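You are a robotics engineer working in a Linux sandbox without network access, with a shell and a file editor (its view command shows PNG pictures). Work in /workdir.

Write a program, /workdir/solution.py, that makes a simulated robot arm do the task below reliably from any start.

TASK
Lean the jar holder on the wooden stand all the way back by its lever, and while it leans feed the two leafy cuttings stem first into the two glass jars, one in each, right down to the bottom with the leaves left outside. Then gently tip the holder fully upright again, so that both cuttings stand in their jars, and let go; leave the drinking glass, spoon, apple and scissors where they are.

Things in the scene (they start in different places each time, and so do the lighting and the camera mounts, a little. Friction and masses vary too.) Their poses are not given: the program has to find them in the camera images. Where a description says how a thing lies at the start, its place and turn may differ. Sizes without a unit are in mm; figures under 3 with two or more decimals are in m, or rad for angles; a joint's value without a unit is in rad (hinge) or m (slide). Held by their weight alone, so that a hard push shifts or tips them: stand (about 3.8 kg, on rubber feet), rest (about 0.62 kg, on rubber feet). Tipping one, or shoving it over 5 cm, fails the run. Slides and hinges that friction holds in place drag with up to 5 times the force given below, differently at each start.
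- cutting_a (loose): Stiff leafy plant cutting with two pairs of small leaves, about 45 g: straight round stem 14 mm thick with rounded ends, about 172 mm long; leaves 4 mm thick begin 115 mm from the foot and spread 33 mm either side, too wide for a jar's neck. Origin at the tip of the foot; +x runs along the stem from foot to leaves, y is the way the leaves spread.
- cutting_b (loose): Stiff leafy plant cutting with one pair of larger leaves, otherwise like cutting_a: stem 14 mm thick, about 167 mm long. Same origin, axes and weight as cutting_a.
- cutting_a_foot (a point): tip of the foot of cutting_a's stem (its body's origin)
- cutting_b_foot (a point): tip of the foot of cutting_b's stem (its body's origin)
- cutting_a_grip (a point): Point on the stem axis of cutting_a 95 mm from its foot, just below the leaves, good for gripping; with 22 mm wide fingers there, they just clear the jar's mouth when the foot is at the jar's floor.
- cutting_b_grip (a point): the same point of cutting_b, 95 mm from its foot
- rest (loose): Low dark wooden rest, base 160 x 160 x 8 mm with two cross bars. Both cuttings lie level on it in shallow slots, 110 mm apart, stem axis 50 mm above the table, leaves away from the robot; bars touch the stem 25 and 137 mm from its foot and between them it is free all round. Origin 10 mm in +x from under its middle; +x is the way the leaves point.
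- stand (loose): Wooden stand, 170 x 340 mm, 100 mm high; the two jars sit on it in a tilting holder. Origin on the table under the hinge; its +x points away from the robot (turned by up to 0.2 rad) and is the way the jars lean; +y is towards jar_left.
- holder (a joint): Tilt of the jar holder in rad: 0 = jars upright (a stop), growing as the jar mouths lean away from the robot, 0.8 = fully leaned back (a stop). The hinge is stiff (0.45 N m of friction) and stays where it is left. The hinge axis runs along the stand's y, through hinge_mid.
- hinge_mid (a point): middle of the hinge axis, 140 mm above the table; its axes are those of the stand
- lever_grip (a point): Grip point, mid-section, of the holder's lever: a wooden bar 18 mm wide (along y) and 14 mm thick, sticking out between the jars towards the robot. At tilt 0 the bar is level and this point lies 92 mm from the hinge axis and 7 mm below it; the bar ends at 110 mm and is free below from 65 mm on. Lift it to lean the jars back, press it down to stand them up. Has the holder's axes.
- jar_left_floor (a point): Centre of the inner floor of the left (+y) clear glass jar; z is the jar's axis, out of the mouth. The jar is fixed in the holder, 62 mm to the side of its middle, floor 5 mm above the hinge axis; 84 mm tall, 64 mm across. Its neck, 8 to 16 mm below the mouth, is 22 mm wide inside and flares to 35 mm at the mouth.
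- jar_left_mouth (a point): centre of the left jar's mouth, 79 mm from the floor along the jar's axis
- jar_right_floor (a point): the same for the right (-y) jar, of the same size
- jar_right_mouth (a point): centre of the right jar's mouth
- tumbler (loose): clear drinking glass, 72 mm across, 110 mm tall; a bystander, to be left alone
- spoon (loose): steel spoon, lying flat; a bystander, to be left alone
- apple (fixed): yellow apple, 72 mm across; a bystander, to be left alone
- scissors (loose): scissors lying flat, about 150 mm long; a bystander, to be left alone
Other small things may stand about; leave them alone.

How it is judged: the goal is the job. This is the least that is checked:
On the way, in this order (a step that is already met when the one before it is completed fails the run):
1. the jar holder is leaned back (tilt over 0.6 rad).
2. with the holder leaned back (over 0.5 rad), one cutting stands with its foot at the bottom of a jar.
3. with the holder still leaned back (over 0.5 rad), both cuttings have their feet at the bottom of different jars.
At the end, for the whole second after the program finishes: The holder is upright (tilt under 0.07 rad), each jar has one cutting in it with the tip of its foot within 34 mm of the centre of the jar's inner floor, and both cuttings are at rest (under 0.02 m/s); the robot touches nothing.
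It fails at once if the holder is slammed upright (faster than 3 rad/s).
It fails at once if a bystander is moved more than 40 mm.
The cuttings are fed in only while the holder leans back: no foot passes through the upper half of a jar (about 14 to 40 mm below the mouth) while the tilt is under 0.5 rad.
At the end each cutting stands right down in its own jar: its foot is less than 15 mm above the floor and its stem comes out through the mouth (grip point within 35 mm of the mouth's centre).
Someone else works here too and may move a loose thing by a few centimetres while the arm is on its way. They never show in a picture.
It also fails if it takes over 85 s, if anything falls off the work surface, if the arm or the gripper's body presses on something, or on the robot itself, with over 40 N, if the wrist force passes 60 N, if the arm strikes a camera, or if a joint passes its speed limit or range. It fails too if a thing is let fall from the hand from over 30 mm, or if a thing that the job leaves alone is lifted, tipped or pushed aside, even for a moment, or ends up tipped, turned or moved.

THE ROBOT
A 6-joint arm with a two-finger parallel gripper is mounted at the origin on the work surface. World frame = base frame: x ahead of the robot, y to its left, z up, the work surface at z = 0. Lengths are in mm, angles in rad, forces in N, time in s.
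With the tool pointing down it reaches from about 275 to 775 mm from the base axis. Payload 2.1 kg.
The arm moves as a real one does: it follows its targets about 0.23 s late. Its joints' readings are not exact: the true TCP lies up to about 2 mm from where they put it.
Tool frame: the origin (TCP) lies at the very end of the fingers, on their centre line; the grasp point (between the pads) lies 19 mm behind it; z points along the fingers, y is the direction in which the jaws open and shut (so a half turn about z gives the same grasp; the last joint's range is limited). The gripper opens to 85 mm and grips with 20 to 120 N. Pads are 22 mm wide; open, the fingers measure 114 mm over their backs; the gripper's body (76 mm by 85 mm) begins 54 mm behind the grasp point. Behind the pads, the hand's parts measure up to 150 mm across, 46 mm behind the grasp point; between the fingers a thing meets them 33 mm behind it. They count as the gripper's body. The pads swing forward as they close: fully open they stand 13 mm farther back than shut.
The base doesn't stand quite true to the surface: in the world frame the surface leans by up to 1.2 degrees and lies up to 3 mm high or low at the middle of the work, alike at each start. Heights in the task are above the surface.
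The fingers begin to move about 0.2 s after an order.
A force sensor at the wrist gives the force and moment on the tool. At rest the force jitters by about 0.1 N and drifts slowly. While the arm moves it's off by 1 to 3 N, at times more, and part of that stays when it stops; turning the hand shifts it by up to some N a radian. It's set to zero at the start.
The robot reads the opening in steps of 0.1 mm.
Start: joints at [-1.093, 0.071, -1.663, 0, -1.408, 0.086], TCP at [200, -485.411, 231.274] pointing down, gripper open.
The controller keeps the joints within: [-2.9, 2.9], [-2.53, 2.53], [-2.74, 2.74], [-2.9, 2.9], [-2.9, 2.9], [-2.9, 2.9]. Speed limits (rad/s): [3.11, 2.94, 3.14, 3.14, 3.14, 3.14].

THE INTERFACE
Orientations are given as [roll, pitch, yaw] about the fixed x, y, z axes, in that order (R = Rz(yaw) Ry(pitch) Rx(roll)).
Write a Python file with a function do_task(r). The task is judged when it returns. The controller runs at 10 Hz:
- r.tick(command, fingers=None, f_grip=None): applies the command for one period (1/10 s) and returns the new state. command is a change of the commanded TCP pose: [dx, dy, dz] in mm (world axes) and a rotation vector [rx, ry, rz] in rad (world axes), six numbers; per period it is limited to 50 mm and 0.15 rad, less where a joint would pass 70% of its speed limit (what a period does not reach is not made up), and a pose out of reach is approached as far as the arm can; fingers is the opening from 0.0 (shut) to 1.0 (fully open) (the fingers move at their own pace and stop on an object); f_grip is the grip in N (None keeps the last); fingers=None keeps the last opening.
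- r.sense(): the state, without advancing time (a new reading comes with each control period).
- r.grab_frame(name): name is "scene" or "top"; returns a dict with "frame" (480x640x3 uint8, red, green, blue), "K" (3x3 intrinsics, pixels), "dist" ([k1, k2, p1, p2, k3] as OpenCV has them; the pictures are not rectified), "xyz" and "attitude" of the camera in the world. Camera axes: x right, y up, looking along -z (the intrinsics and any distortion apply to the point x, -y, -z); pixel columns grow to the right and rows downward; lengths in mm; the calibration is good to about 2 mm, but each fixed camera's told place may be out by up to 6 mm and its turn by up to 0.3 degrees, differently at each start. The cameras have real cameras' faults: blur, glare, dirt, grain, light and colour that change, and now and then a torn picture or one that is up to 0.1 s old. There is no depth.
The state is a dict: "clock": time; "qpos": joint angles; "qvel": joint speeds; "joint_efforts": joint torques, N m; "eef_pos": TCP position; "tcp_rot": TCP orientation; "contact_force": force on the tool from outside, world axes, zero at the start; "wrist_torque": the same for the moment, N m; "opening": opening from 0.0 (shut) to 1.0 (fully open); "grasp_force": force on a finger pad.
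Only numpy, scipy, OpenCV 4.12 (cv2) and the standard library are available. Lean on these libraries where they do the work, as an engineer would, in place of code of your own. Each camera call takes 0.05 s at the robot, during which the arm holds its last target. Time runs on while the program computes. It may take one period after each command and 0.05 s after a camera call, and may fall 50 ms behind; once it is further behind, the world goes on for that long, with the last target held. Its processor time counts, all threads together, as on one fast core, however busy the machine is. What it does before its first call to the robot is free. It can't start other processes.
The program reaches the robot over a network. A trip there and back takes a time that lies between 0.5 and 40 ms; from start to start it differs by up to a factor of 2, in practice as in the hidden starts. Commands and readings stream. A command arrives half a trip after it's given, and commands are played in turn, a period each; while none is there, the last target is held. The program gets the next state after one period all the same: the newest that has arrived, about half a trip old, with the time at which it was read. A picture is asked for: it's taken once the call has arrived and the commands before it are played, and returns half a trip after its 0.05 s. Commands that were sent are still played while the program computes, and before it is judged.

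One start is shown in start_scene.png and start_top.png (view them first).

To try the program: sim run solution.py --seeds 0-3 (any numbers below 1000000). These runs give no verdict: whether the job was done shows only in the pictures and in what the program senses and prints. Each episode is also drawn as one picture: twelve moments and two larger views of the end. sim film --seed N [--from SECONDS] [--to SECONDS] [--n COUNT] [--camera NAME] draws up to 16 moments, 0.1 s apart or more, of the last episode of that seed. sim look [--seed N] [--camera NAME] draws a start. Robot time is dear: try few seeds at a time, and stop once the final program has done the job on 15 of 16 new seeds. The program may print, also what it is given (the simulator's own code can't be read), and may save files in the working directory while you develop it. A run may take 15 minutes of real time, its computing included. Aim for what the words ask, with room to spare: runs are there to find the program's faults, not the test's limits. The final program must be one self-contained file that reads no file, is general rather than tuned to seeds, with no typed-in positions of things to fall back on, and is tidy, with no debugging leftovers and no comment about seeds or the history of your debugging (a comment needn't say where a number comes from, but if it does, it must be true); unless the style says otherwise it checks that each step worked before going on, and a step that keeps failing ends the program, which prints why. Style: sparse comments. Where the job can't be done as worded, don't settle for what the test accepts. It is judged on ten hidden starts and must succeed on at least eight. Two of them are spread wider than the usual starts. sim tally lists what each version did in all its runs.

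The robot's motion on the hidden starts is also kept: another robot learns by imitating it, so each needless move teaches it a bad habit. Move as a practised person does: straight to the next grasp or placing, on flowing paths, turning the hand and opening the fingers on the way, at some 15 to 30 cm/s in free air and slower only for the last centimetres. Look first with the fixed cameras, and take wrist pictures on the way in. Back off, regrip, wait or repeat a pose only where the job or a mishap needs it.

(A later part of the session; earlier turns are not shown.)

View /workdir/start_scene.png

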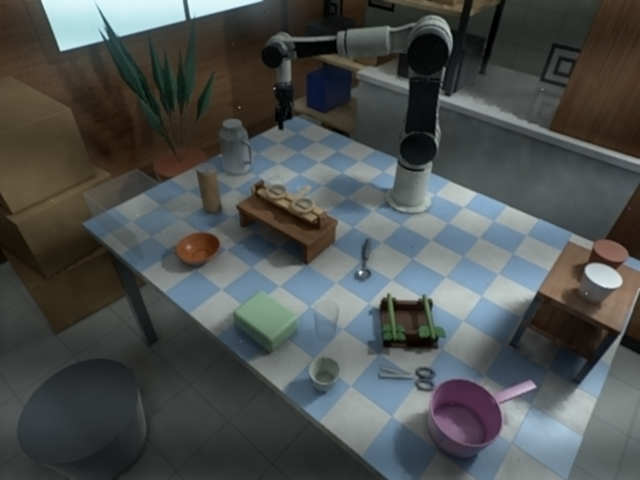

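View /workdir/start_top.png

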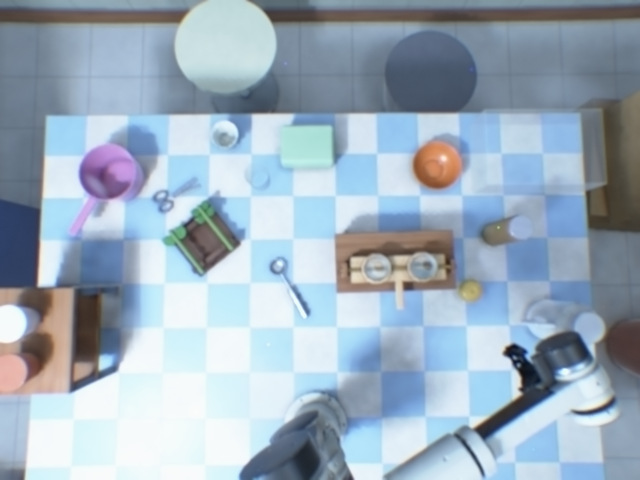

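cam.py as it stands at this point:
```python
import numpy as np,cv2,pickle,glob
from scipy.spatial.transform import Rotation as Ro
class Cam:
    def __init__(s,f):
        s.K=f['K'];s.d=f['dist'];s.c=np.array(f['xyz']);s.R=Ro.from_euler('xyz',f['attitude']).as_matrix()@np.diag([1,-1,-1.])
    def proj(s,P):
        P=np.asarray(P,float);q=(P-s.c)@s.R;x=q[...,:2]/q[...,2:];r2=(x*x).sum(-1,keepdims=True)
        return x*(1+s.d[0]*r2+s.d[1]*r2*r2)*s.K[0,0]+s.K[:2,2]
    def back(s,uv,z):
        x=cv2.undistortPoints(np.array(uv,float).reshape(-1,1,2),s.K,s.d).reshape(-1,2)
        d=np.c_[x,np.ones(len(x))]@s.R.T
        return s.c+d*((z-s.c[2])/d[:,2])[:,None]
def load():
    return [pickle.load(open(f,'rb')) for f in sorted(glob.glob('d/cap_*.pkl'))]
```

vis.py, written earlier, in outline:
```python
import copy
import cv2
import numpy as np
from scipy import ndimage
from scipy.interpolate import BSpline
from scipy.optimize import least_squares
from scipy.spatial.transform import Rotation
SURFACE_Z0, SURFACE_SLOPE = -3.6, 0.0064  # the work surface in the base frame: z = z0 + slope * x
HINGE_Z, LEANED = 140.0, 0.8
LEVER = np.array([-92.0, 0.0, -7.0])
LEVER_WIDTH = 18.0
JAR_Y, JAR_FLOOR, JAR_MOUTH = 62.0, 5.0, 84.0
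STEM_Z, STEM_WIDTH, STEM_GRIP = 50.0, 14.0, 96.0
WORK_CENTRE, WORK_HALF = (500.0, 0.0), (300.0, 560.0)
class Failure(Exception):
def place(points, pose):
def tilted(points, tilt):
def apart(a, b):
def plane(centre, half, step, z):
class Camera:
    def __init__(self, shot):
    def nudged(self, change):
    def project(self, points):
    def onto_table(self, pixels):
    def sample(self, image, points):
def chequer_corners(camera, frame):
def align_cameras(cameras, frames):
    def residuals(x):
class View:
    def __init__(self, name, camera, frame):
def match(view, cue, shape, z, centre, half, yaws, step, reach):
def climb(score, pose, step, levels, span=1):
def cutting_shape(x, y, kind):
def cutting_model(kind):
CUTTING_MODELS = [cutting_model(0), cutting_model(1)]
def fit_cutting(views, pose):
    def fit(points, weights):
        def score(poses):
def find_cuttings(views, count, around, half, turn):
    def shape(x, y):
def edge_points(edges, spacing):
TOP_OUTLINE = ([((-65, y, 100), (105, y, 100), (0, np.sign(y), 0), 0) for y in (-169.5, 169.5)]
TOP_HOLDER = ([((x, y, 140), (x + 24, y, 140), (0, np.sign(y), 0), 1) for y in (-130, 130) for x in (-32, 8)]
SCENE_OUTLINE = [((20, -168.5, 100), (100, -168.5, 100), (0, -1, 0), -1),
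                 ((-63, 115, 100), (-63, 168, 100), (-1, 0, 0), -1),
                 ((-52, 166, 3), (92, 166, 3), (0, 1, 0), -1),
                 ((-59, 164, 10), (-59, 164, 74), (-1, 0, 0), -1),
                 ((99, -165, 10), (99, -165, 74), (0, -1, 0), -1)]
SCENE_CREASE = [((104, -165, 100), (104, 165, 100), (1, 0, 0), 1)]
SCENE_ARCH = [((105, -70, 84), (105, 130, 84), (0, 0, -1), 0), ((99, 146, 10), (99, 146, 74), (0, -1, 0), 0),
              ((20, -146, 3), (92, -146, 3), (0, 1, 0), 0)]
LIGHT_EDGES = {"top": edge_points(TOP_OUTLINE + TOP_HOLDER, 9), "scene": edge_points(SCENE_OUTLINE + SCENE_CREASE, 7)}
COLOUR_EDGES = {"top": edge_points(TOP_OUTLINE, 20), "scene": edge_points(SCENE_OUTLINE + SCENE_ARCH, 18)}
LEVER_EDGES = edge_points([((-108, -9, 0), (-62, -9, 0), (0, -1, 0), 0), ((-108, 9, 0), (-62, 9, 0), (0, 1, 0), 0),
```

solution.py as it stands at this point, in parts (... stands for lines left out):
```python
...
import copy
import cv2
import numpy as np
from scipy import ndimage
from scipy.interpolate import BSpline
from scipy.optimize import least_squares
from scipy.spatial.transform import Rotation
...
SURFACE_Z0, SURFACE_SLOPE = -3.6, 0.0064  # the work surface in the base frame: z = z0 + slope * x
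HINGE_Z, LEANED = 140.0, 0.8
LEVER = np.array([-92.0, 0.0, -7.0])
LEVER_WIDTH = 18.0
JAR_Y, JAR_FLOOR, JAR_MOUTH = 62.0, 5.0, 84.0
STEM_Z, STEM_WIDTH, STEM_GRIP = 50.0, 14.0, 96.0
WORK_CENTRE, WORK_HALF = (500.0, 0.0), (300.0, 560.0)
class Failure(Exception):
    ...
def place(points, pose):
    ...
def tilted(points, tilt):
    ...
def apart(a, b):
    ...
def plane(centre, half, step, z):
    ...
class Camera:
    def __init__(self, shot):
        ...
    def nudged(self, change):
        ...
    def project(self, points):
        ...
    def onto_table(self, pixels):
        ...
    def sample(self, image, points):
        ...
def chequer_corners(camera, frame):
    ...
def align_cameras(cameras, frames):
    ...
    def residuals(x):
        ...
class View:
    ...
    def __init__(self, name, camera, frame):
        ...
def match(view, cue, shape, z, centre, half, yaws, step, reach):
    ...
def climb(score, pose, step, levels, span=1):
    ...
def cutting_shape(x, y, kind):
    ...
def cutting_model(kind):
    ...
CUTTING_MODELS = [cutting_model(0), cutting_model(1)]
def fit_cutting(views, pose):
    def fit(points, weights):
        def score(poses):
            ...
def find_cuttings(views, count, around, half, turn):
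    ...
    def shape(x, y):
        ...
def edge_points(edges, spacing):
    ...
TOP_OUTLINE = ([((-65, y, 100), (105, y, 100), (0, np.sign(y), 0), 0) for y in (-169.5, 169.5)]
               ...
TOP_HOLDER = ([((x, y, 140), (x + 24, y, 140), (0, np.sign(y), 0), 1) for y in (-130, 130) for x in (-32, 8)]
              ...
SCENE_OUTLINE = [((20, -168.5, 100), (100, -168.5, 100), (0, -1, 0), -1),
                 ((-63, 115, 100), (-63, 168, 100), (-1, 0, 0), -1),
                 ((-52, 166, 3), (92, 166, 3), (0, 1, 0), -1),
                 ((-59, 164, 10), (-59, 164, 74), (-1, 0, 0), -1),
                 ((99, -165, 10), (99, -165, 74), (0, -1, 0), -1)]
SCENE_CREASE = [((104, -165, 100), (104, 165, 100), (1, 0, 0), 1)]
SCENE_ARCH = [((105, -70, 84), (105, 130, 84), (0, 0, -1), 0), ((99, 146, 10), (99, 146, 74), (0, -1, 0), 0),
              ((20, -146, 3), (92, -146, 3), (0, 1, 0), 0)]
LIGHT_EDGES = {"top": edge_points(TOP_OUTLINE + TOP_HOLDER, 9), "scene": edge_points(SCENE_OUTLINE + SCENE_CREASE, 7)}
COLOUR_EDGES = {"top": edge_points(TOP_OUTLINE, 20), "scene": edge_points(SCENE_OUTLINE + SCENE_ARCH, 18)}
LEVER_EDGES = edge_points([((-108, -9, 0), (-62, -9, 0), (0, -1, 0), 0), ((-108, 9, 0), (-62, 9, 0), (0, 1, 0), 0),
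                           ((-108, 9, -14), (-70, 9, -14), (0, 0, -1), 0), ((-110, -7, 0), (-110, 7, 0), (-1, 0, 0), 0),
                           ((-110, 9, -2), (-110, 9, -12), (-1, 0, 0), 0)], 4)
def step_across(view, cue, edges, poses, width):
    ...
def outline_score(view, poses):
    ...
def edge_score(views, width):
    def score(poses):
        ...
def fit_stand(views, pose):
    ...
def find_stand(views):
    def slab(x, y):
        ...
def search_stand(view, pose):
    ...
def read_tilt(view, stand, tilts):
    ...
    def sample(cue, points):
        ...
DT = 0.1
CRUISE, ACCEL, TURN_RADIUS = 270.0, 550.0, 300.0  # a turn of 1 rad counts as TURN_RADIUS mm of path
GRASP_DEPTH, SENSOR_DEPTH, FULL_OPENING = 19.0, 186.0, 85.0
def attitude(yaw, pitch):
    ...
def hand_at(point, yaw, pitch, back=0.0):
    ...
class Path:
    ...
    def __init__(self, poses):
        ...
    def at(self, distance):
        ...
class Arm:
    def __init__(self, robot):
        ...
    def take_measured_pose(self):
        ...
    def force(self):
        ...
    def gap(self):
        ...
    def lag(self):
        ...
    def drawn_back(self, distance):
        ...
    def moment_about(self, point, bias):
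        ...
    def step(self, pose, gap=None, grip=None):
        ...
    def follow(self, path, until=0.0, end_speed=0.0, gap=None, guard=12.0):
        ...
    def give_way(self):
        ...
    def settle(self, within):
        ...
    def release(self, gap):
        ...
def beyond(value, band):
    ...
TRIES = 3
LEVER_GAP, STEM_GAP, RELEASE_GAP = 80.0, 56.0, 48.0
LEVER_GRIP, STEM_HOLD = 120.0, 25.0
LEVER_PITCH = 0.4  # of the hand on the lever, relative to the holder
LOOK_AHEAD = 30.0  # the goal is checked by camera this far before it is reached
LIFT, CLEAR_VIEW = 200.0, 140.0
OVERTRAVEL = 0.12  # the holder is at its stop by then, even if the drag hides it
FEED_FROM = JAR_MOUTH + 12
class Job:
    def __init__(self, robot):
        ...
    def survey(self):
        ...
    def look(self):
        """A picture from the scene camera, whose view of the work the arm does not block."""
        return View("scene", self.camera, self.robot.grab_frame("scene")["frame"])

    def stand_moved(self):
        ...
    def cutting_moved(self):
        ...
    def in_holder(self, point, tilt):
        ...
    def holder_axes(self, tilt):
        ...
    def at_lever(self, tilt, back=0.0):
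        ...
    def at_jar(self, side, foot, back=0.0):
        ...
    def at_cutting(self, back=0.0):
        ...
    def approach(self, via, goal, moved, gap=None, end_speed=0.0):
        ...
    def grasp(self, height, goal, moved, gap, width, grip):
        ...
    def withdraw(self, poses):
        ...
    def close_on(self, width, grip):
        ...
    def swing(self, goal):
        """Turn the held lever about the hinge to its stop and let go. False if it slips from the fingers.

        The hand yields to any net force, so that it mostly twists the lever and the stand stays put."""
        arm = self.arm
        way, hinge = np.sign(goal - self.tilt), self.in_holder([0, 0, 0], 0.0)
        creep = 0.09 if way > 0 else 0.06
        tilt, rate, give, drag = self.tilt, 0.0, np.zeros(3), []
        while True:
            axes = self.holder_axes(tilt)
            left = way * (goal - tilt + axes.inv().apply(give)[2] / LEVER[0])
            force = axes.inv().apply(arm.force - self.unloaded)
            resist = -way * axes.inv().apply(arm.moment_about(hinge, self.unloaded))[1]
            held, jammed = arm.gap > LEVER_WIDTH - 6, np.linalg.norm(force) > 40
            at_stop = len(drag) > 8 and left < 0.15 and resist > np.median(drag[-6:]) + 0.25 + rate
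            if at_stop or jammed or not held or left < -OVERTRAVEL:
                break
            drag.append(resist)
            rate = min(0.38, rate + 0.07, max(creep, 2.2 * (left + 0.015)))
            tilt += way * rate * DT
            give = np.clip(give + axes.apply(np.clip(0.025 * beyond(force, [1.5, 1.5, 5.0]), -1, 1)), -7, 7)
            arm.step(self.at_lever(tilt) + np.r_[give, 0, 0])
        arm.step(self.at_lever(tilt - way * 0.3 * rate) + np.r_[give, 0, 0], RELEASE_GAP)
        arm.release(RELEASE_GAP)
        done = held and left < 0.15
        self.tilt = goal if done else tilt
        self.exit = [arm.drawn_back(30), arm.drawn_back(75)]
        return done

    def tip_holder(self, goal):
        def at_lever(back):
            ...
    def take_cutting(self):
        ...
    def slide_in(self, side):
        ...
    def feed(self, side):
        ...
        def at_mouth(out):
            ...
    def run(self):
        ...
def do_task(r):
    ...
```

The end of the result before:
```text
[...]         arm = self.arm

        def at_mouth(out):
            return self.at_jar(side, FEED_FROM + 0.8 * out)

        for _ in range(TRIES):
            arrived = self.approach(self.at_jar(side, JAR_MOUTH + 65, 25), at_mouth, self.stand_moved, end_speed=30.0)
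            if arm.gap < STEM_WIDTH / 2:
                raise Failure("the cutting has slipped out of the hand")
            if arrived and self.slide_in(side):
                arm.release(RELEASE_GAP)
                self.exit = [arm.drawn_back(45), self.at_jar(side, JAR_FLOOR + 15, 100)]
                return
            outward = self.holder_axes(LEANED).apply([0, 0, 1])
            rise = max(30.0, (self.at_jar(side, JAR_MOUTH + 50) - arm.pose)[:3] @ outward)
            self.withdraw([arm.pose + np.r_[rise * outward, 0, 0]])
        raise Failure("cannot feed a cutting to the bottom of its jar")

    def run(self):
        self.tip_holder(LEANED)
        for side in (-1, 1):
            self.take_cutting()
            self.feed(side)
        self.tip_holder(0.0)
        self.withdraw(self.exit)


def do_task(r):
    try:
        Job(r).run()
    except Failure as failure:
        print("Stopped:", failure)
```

```bash
cd /workdir; cat > mg.py <<'E'
import pickle,glob,numpy as np,time,cv2
for k in '415850 430791 445671 427255 428853 457544 429924 457073 426015 437913'.split():
    LOG=pickle.load(open('d/run_%s.pkl'%k,'rb'))[0];o=[]
    for S in([l for l in LOG if l[1]=='sw' and l[0]<15],[l for l in LOG if l[1]=='sw' and l[0]>15]):
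        r=[l[4] for l in S];m=[r[i]-np.median(r[i-6:i])-.25-abs(S[i][2]-S[i-1][2])*10 for i in range(9,len(S)) if S[i][3]<.15]
        o+=['| before %.2f at stop %.2f'%(max(m[:-2]),m[-1]),'maxF %.0f'%max(np.linalg.norm(l[5]) for l in S)]
    print(k,*o)
import solution as s
from cam import load
c=s.Camera(load()[0]['top'][0]);P=np.random.rand(200000,3)*500
t=time.time();a=c.project(P);t1=time.time();b=cv2.projectPoints(P,cv2.Rodrigues(c.axes.T)[0],-c.axes.T@c.origin,c.K,c.dist)[0][:,0];print(t1-t,time.time()-t1,abs(a-b).max())
E
python3 mg.py
```

```text
415850 | before -0.25 at stop 0.23 maxF 13 | before -0.22 at stop 0.84 maxF 13
430791 | before -0.27 at stop 0.17 maxF 11 | before -0.20 at stop 0.55 maxF 14
445671 | before -0.27 at stop 0.18 maxF 10 | before -0.07 at stop 0.68 maxF 13
427255 | before -0.25 at stop 0.25 maxF 13 | before -0.22 at stop 0.60 maxF 14
428853 | before -0.24 at stop 0.32 maxF 9 | before -0.19 at stop 0.83 maxF 16
457544 | before -0.27 at stop 0.10 maxF 13 | before -0.29 at stop 0.55 maxF 15
429924 | before -0.17 at stop 0.62 maxF 23 | before -0.30 at stop 0.65 maxF 12
457073 | before -0.19 at stop 0.26 maxF 12 | before -0.24 at stop 0.66 maxF 15
426015 | before -0.22 at stop 0.26 maxF 13 | before -0.36 at stop 1.29 maxF 27
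437913 | before -0.23 at stop 0.18 maxF 8 | before -0.05 at stop 0.94 maxF 11
0.08592534065246582 0.5042266845703125 3.979039320256561e-13
```

```bash
cd /workdir; python3 - <<'E'
s=open('mot.py').read()
def rep(a,b):
    global s
    assert a in s,a
    s=s.replace(a,b)
rep("creep = 0.09 if way > 0 else 0.06","creep, jump = (0.09, 0.25) if way > 0 else (0.06, 0.55)  # the stand gives more at the back stop")
rep("+ 0.25 + rate","+ jump + rate")
rep("whose view of the work the arm does not block","whose view of the work the arm blocks least")
open('mot.py','w').write(s)
E
cat vis.py mot.py | grep -v 'DBG(' > solution.py
cat > ends.py <<'E'
import sys,glob,cv2,numpy as np,os
o=[]
for s in sys.argv[1:]:
    im=cv2.imread(max(glob.glob('pics/film_*_%s.png'%s),key=os.path.getmtime));H=im.shape[0]
    a=im[H-450:][100:330,130:490];b=im[H-450:][110:340,750:1060]
    c=cv2.resize(np.hstack([a,b]),None,fx=1.3,fy=1.3,interpolation=cv2.INTER_CUBIC);cv2.putText(c,s,(5,25),0,.8,(0,0,255),2);o.append(c)
cv2.imwrite('d/ends.png',np.vstack([np.hstack(o[i:i+2]) for i in range(0,len(o),2)]))
E
sim run solution.py --seeds 100-107; python3 ends.py $(seq 100 107)
```

View /workdir/d/ends.png

```text
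seed 100: ran (40.98 s, 0.14 s of it while the program computed)
  peaks (forces smoothed over 0.04 s; joint_speed as a share of its limit): {'wrist_N': 24.58, 'joint_speed': 0.35}
seed 101: ran (42.49 s, 0.25 s of it while the program computed)
  peaks (forces smoothed over 0.04 s; joint_speed as a share of its limit): {'wrist_N': 23.64, 'joint_speed': 0.38}
seed 102: ran (40.08 s, 0.23 s of it while the program computed)
  peaks (forces smoothed over 0.04 s; joint_speed as a share of its limit): {'wrist_N': 27.99, 'joint_speed': 0.47}; upsets: ['stand was moved 26 mm at 2.9 s']
seed 103: ran (42.63 s, 0.28 s of it while the program computed)
  peaks (forces smoothed over 0.04 s; joint_speed as a share of its limit): {'wrist_N': 27.43, 'joint_speed': 0.37}; upsets: ['stand was moved 18 mm at 2.7 s']
seed 104: ran (40.79 s, 0.24 s of it while the program computed)
  peaks (forces smoothed over 0.04 s; joint_speed as a share of its limit): {'wrist_N': 28.93, 'joint_speed': 0.34}
seed 105: ran (42.4 s, 0.17 s of it while the program computed)
  peaks (forces smoothed over 0.04 s; joint_speed as a share of its limit): {'wrist_N': 18.65, 'joint_speed': 0.34}; upsets: ['stand was moved 29 mm at 2.8 s']
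seed 106: ran (40.97 s, 0.21 s of it while the program computed)
  peaks (forces smoothed over 0.04 s; joint_speed as a share of its limit): {'wrist_N': 22.02, 'joint_speed': 0.31}
seed 107: ran (42.37 s, 0.3 s of it while the program computed)
  peaks (forces smoothed over 0.04 s; joint_speed as a share of its limit): {'wrist_N': 24.48, 'joint_speed': 0.35}
seed 100 drawn, picture: /workdir/pics/film_41_100.png
seed 101 drawn, picture: /workdir/pics/film_41_101.png
seed 102 drawn, picture: /workdir/pics/film_41_102.png
seed 103 drawn, picture: /workdir/pics/film_41_103.png
seed 104 drawn, picture: /workdir/pics/film_41_104.png
seed 105 drawn, picture: /workdir/pics/film_41_105.png
seed 106 drawn, picture: /workdir/pics/film_41_106.png
seed 107 drawn, picture: /workdir/pics/film_41_107.png
8 run
```

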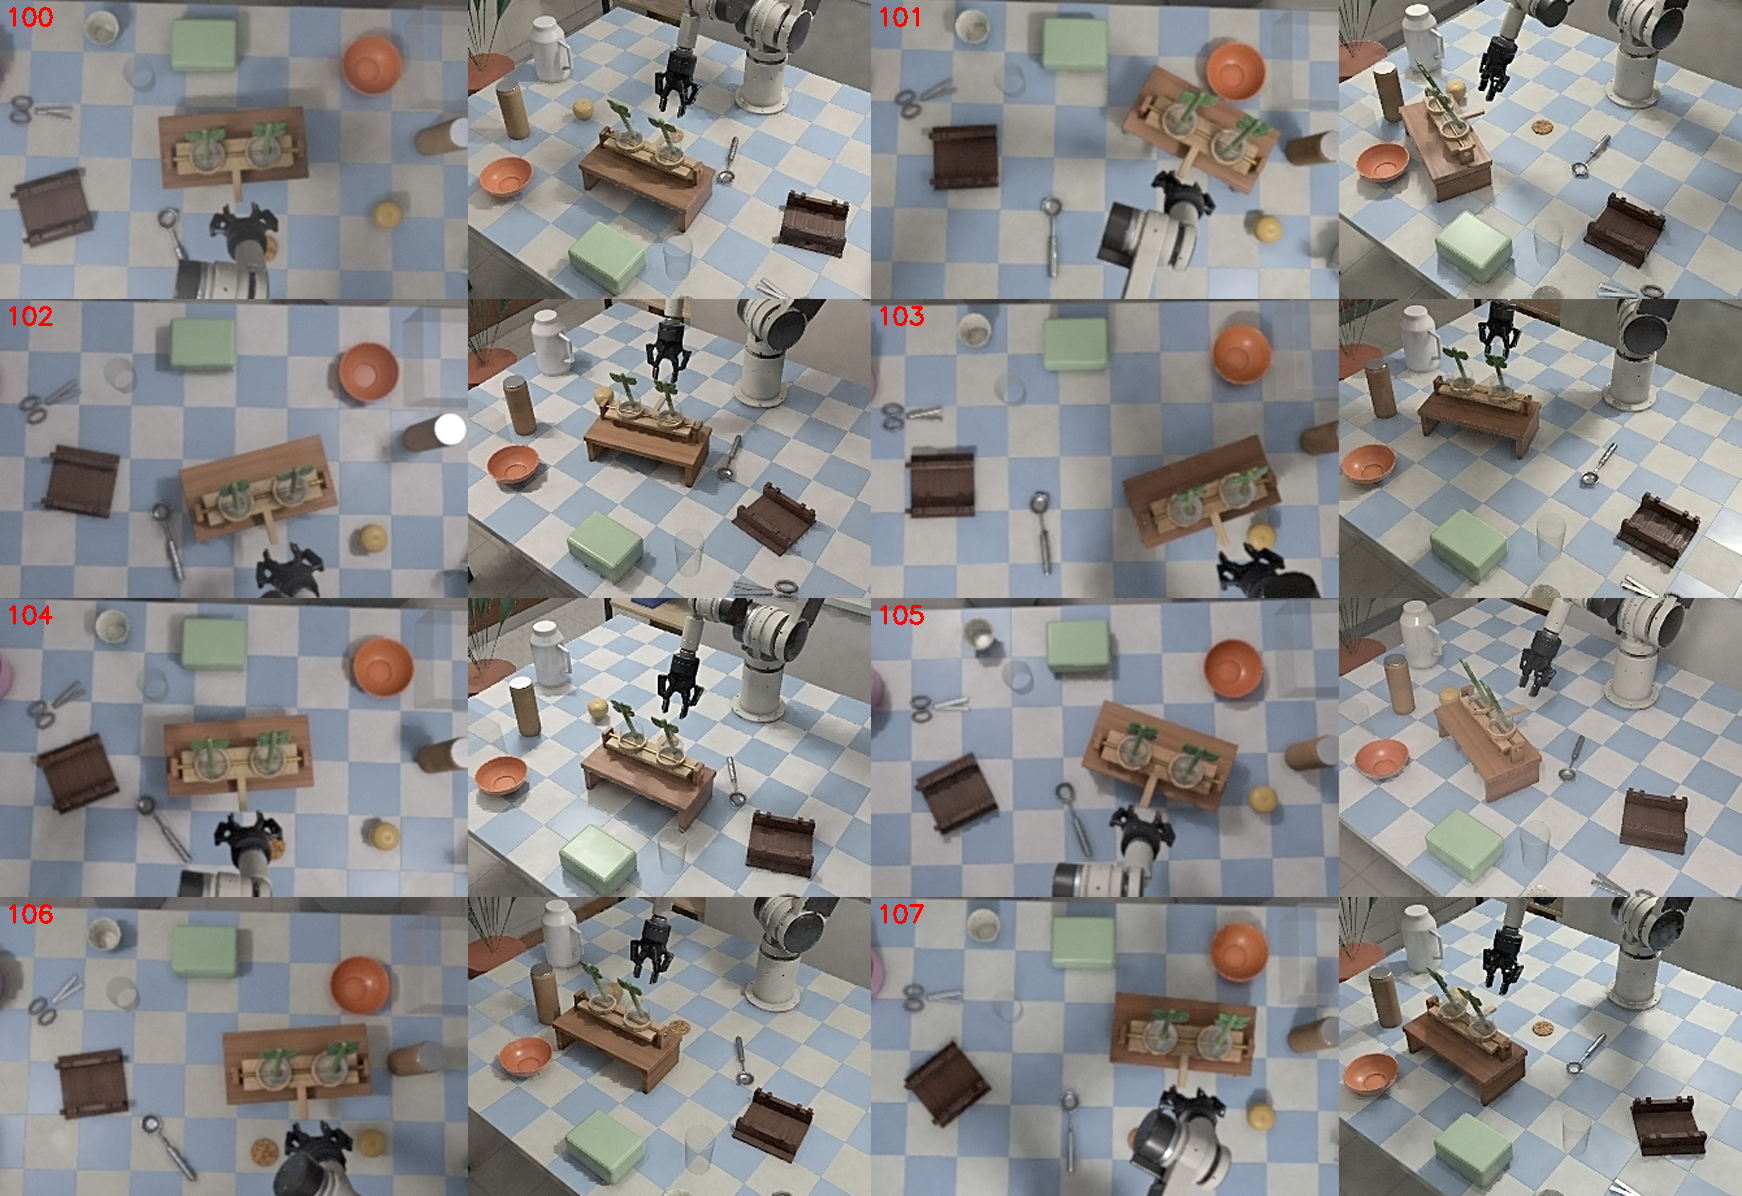

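```bash
cd /workdir; sim run solution.py --seeds 108-115; python3 ends.py $(seq 108 115); sim tally
```

View /workdir/d/ends.png

```text
seed 108: ran (41.55 s, 0.23 s of it while the program computed)
  peaks (forces smoothed over 0.04 s; joint_speed as a share of its limit): {'wrist_N': 20.97, 'joint_speed': 0.3}; upsets: ['stand was moved 27 mm at 3.0 s']
seed 109: ran (42.76 s, 0.27 s of it while the program computed)
  peaks (forces smoothed over 0.04 s; joint_speed as a share of its limit): {'wrist_N': 23.61, 'joint_speed': 0.36}
seed 110: ran (39.81 s, 0.13 s of it while the program computed)
  peaks (forces smoothed over 0.04 s; joint_speed as a share of its limit): {'wrist_N': 18.88, 'joint_speed': 0.3}
seed 111: ran (40.75 s, 0.19 s of it while the program computed)
  peaks (forces smoothed over 0.04 s; joint_speed as a share of its limit): {'wrist_N': 18.17, 'joint_speed': 0.36}
seed 112: ran (39.03 s, 0.24 s of it while the program computed)
  peaks (forces smoothed over 0.04 s; joint_speed as a share of its limit): {'wrist_N': 23.3, 'joint_speed': 0.36}
seed 113: ran (44.18 s, 0.44 s of it while the program computed)
  peaks (forces smoothed over 0.04 s; joint_speed as a share of its limit): {'wrist_N': 17.6, 'joint_speed': 0.33}
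seed 114: ran (43.27 s, 0.31 s of it while the program computed)
  peaks (forces smoothed over 0.04 s; joint_speed as a share of its limit): {'wrist_N': 26.7, 'joint_speed': 0.35}
seed 115: ran (41.33 s, 0.12 s of it while the program computed)
  peaks (forces smoothed over 0.04 s; joint_speed as a share of its limit): {'wrist_N': 23.19, 'joint_speed': 0.36}
seed 108 drawn, picture: /workdir/pics/film_49_108.png
seed 109 drawn, picture: /workdir/pics/film_49_109.png
seed 110 drawn, picture: /workdir/pics/film_49_110.png
seed 111 drawn, picture: /workdir/pics/film_49_111.png
seed 112 drawn, picture: /workdir/pics/film_49_112.png
seed 113 drawn, picture: /workdir/pics/film_49_113.png
seed 114 drawn, picture: /workdir/pics/film_49_114.png
seed 115 drawn, picture: /workdir/pics/film_49_115.png
8 run
version 1, cap.py: 4 runs, on seeds 0-3; peak wrist force 0 N, highest fall 0 mm, largest shift of a thing to be left alone 0 mm
version 2, probe.py: 1 runs, on seeds 0; peak wrist force 47 N, highest fall 0 mm, largest shift of a thing to be left alone 0 mm
version 3, cap.py: 8 runs, on seeds 4-11; peak wrist force 0 N, highest fall 0 mm, largest shift of a thing to be left alone 0 mm
version 4, dev.py: 1 runs, on seeds 1; peak wrist force 34 N, highest fall 2 mm, largest shift of a thing to be left alone 0 mm
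version 5, dev.py: 4 runs, on seeds 4-7; peak wrist force 19 N, highest fall 1 mm, largest shift of a thing to be left alone 2 mm
version 6, dev.py: 4 runs, on seeds 7-10; peak wrist force 34 N, highest fall 0 mm, largest shift of a thing to be left alone 2 mm
version 7, dev.py: 4 runs, on seeds 7-10; peak wrist force 23 N, highest fall 2 mm, largest shift of a thing to be left alone 2 mm
version 8, dev1.py: 1 runs, on seeds 2; peak wrist force 10 N, highest fall 2 mm, largest shift of a thing to be left alone 30 mm
version 9, dev2.py: 1 runs, on seeds 3; peak wrist force 23 N, highest fall 0 mm, largest shift of a thing to be left alone 0 mm
version 10, dev1.py: 1 runs, on seeds 2; peak wrist force 23 N, highest fall 0 mm, largest shift of a thing to be left alone 0 mm
version 11, dev.py: 4 runs, on seeds 20-23; peak wrist force 37 N, highest fall 2 mm, largest shift of a thing to be left alone 0 mm
version 12, solution.py as it stands: 16 runs, on seeds 100-115; peak wrist force 29 N, highest fall 2 mm, largest shift of a thing to be left alone 3 mm
```

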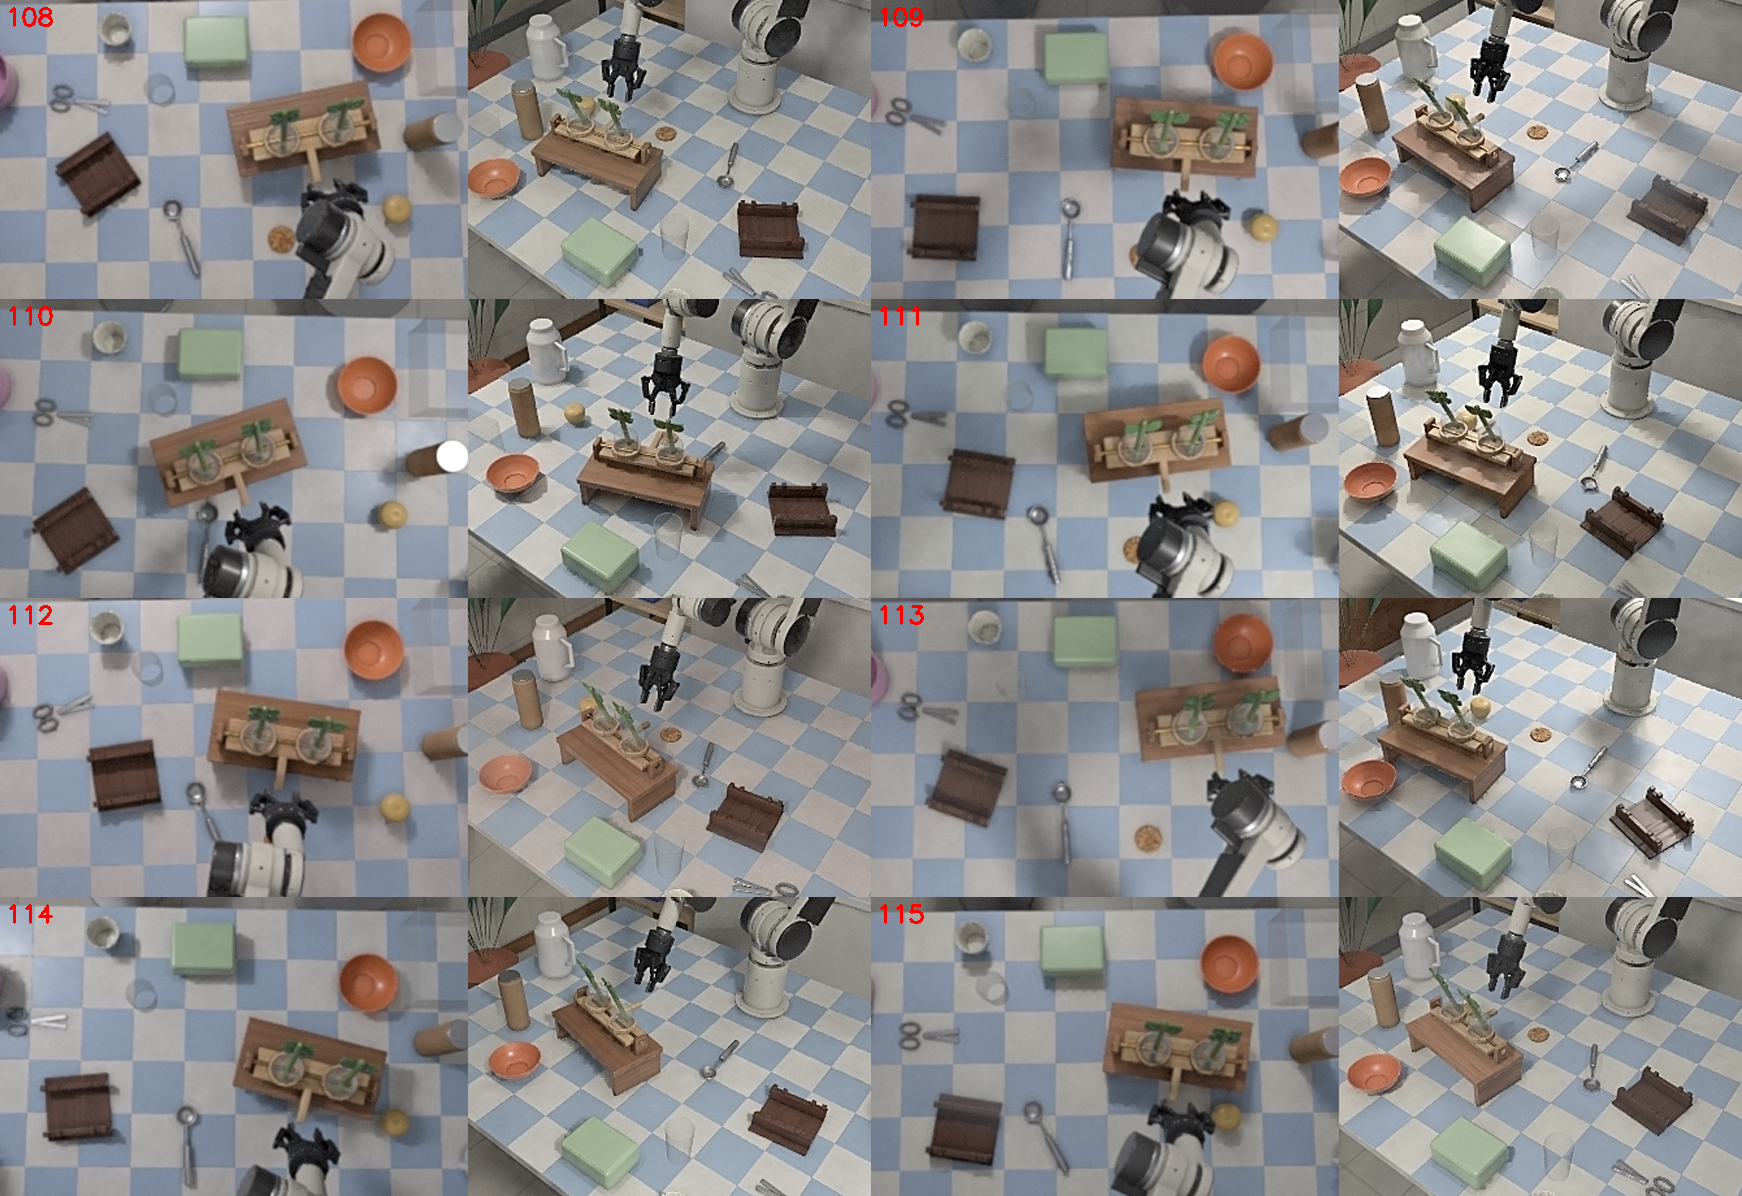

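```bash
cd /workdir; cat > df.py <<'E'
import pickle,cv2,numpy as np
o=[]
for k in('415850','430791','445671','427255'):
    LOG,FR,ST=pickle.load(open('d/run_%s.pkl'%k,'rb'))
    g=[cv2.GaussianBlur(np.log(FR[i][2]['frame'].mean(2)+10),(0,0),.8) for i in(0,-2)];g=[x-cv2.GaussianBlur(x,(0,0),5) for x in g]
    d=np.clip(128+500*(g[1]-g[0]),0,255).astype('u1')[90:370,40:560];o.append(cv2.resize(d,None,fx=1.6,fy=1.6,interpolation=cv2.INTER_CUBIC))
    np.set_printoptions(precision=1,suppress=True,linewidth=200)
    for t in[l[0] for l in LOG if l[1]=='closed'][1:3]:
        print(k,*[s['contact_force'] for s,*_ in ST if t-.55<s['clock']<t+.75])
cv2.imwrite('d/ov.png',np.vstack([np.hstack(o[:2]),np.hstack(o[2:])]))
E
python3 df.py
```

View /workdir/d/ov.png

```text
415850 [-1.   0.1 -0.1] [-1.2  0.3 -0.1] [-1.1  0.4 -0. ] [-1.3 -0.2  2.1] [-1.3 -0.1  2.2] [-1.  -0.5  2.5] [-1.2 -0.4  2.6] [-1.   0.1 -0.6] [-1.5  0.2 -1.4] [-0.7  0.8 -1.6] [-0.9 -0.4 -1.2] [-0.2  0.5 -1.6] [-1.2 -0.8 -1.8]
415850 [-1.2 -0.  -0.1] [-1.2  0.3 -0. ] [-1.2  0.4  0.3] [-1.2  0.   3.8] [-0.8 -0.1  3.3] [-0.8 -0.3  3.6] [-0.9 -0.5  3.8] [-1.2  0.7 -0.3] [-1.1  0.4 -1.3] [-1.4  0.7 -1.5] [-0.9 -0.4 -0.9] [-1.6 -0.1 -1.6] [-2.4 -0.6 -0.8]
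430791 [ 2.  -0.   0.1] [ 2.  -0.2 -0.4] [ 1.4 -0.1  0.1] [1.8 0.1 2.5] [1.8 0.1 2.3] [1.7 0.3 2.5] [1.5 0.2 2.6] [ 1.9  0.  -0.2] [ 2.   0.1 -1. ] [ 2.8 -0.9 -0.8] [ 2.6 -0.2 -1.1] [ 2.4 -0.6 -1.2] [ 3.4  0.3 -0.6]
430791 [ 1.9 -0.1  0.2] [ 2.  -0.1  0. ] [ 1.9 -0.2  0. ] [1.6 0.  2.1] [ 1.9 -0.2  2.3] [ 1.8 -0.   2.7] [1.8 0.1 2.8] [ 2.1 -0.2 -0.1] [ 1.7 -0.2 -0.9] [ 1.9 -0.4 -1.2] [ 1.7  0.6 -0.8] [ 1.6 -0.  -1. ] [ 3.7 -1.  -1.2]
445671 [-0.8  0.9  0.1] [-0.7  0.9 -0.1] [-1.   0.8 -0.1] [-0.5 -0.7  1.8] [-0.6 -0.1  1.4] [-0.3 -0.4  2. ] [-0.6 -0.4  1.9] [ 0.6 -0.1 -0.4] [ 0.1 -0.3 -1.2] [-1.1  1.7 -1.6] [-1.   0.2 -1.1] [-1.8  1.3 -0.1] [-1.   2.4 -0.2]
445671 [-0.9  1.1  0.2] [-1.   1.1  0.1] [-0.8  1.3  0.1] [-1.8  2.1  2.9] [-0.4  0.7  3.7] [-0.6  0.5  4.2] [-0.7  0.5  4.1] [0.1 0.7 0.7] [-1.2  0.4 -1.6] [-0.8  1.6 -0.7] [-0.4  1.4 -0.2] [-0.2  0.6 -1.5] [-0.6  1.1 -1.2]
427255 [ 0.3 -0.7  0.1] [ 0.4 -0.7 -0.1] [ 0.3 -0.8 -0. ] [ 0.1 -1.   2.1] [ 0.2 -0.8  2.1] [-0.  -0.9  2.6] [-0.  -0.8  2.6] [ 0.5 -0.5 -0.4] [-0.1 -1.3 -1.2] [ 0.1 -0.9 -1.1] [ 1.1 -1.2 -2.4] [ 1.8 -0.5 -0.6] [ 1.9 -0.6 -0.4]
427255 [ 0.2 -1.1 -0.1] [ 0.2 -1.  -0.1] [ 0.4 -1.  -0.1] [ 0.3 -1.   2.1] [ 0.5 -1.1  2. ] [ 0.3 -0.9  2.5] [ 0.3 -1.3  2.2] [ 0.7 -1.  -0.1] [ 0.3 -1.1 -1.3] [ 0.1 -1.  -0.8] [ 0.5 -1.9 -0.2] [-0.2 -0.5 -0.3] [ 0.3 -1.4 -0.9]
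```

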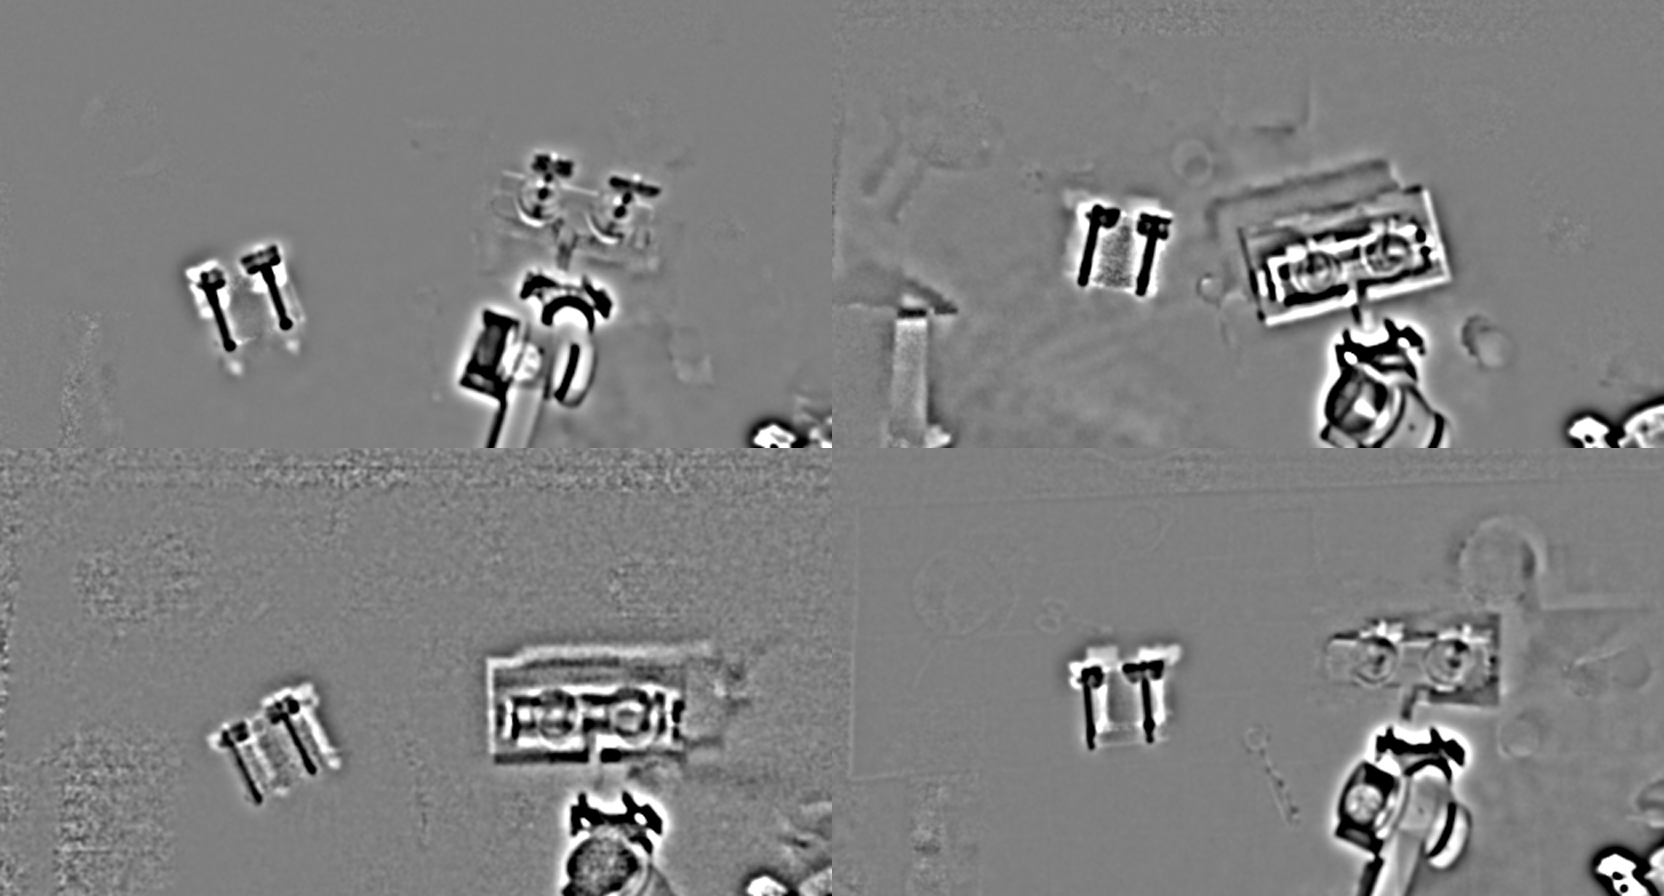

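```bash
cd /workdir; printf 'def do_task(r):\n    for _ in range(150):\n        r.tick([0]*6)\n' > idle.py; sim run idle.py --seeds 7; sim tally | tail -3
```

```text
seed 7: ran (16.32 s)
  peaks (forces smoothed over 0.04 s; joint_speed as a share of its limit): {'wrist_N': 0.03, 'joint_speed': 0.0}
seed 7 drawn, picture: /workdir/pics/film_50_7.png
1 run
version 11, dev.py: 4 runs, on seeds 20-23; peak wrist force 37 N, highest fall 2 mm, largest shift of a thing to be left alone 0 mm
version 12, solution.py as it stands: 16 runs, on seeds 100-115; peak wrist force 29 N, highest fall 2 mm, largest shift of a thing to be left alone 3 mm
version 13, idle.py: 1 runs, on seeds 7; peak wrist force 0 N, highest fall 0 mm, largest shift of a thing to be left alone 0 mm
```

```bash
cd /workdir; cat > df2.py <<'E'
from vis import *
import vis,pickle
vis.DBG=lambda *a:0
np.set_printoptions(precision=1,suppress=True)
N=('top','scene')
for k in('434677','445671','415850','430791','427255','447577','426703','429924','426015'):
    LOG,FR,ST=pickle.load(open('d/run_%s.pkl'%k,'rb'));fr=[f[2]['frame'] for f in FR[:2]]
    cams=dict(zip(N,align_cameras([Camera(f[2]) for f in FR[:2]],fr)));V=lambda i:View(FR[i][1],cams[FR[i][1]],FR[i][2]['frame'])
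    m=np.mean(find_cuttings([V(0),V(1)],2,(500,0,0.),WORK_HALF,1.2),0);o=np.arange(-14,14,.1);out=[]
    for i0,i1,a,b,n in((0,-2,(-60,-80,8),(0,-80,8),(0,-1,0)),(0,-2,(-90,-25,8),(-90,25,8),(-1,0,0)),(1,-1,(70,-25,3),(70,25,3),(1,0,0)),(1,-1,(-40,80,3),(10,80,3),(0,1,0))):
        e=[]
        for i in(i0,i1):
            v=V(i);p=v.camera.sample(v.light,place(np.linspace(a,b,15)[None]+o[:,None,None]*np.array(n),m)).mean(1);g=np.maximum(p[40:]-p[:-40],0)**3;e.append(g@o[20:-20]/g.sum())
        out.append(e[1]-e[0])
    print(k,'right,near,far,left edge shift',np.array(out))
E
python3 df2.py; cmp <(cat vis.py mot.py | grep -v 'DBG(') solution.py && grep -ciE 'seed|dbg|open\(' solution.py
```

```text
434677 right,near,far,left edge shift [-2.6  0.2 -0.3 -0.2]
445671 right,near,far,left edge shift [-4.5 -0.9 -0.2  3.4]
415850 right,near,far,left edge shift [-1.  0.  0.  2.]
430791 right,near,far,left edge shift [-0.3 -0.1  0.4  0.2]
427255 right,near,far,left edge shift [-1.3  0.2 -0.  -0.1]
447577 right,near,far,left edge shift [-0.3 -0.3  0.6  1. ]
426703 right,near,far,left edge shift [ 0.6  0.1  4.7 -0.4]
429924 right,near,far,left edge shift [ 0.4 -0.8 -2.4  1.2]
426015 right,near,far,left edge shift [-0.5  0.1  0.   1.2]
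0
```

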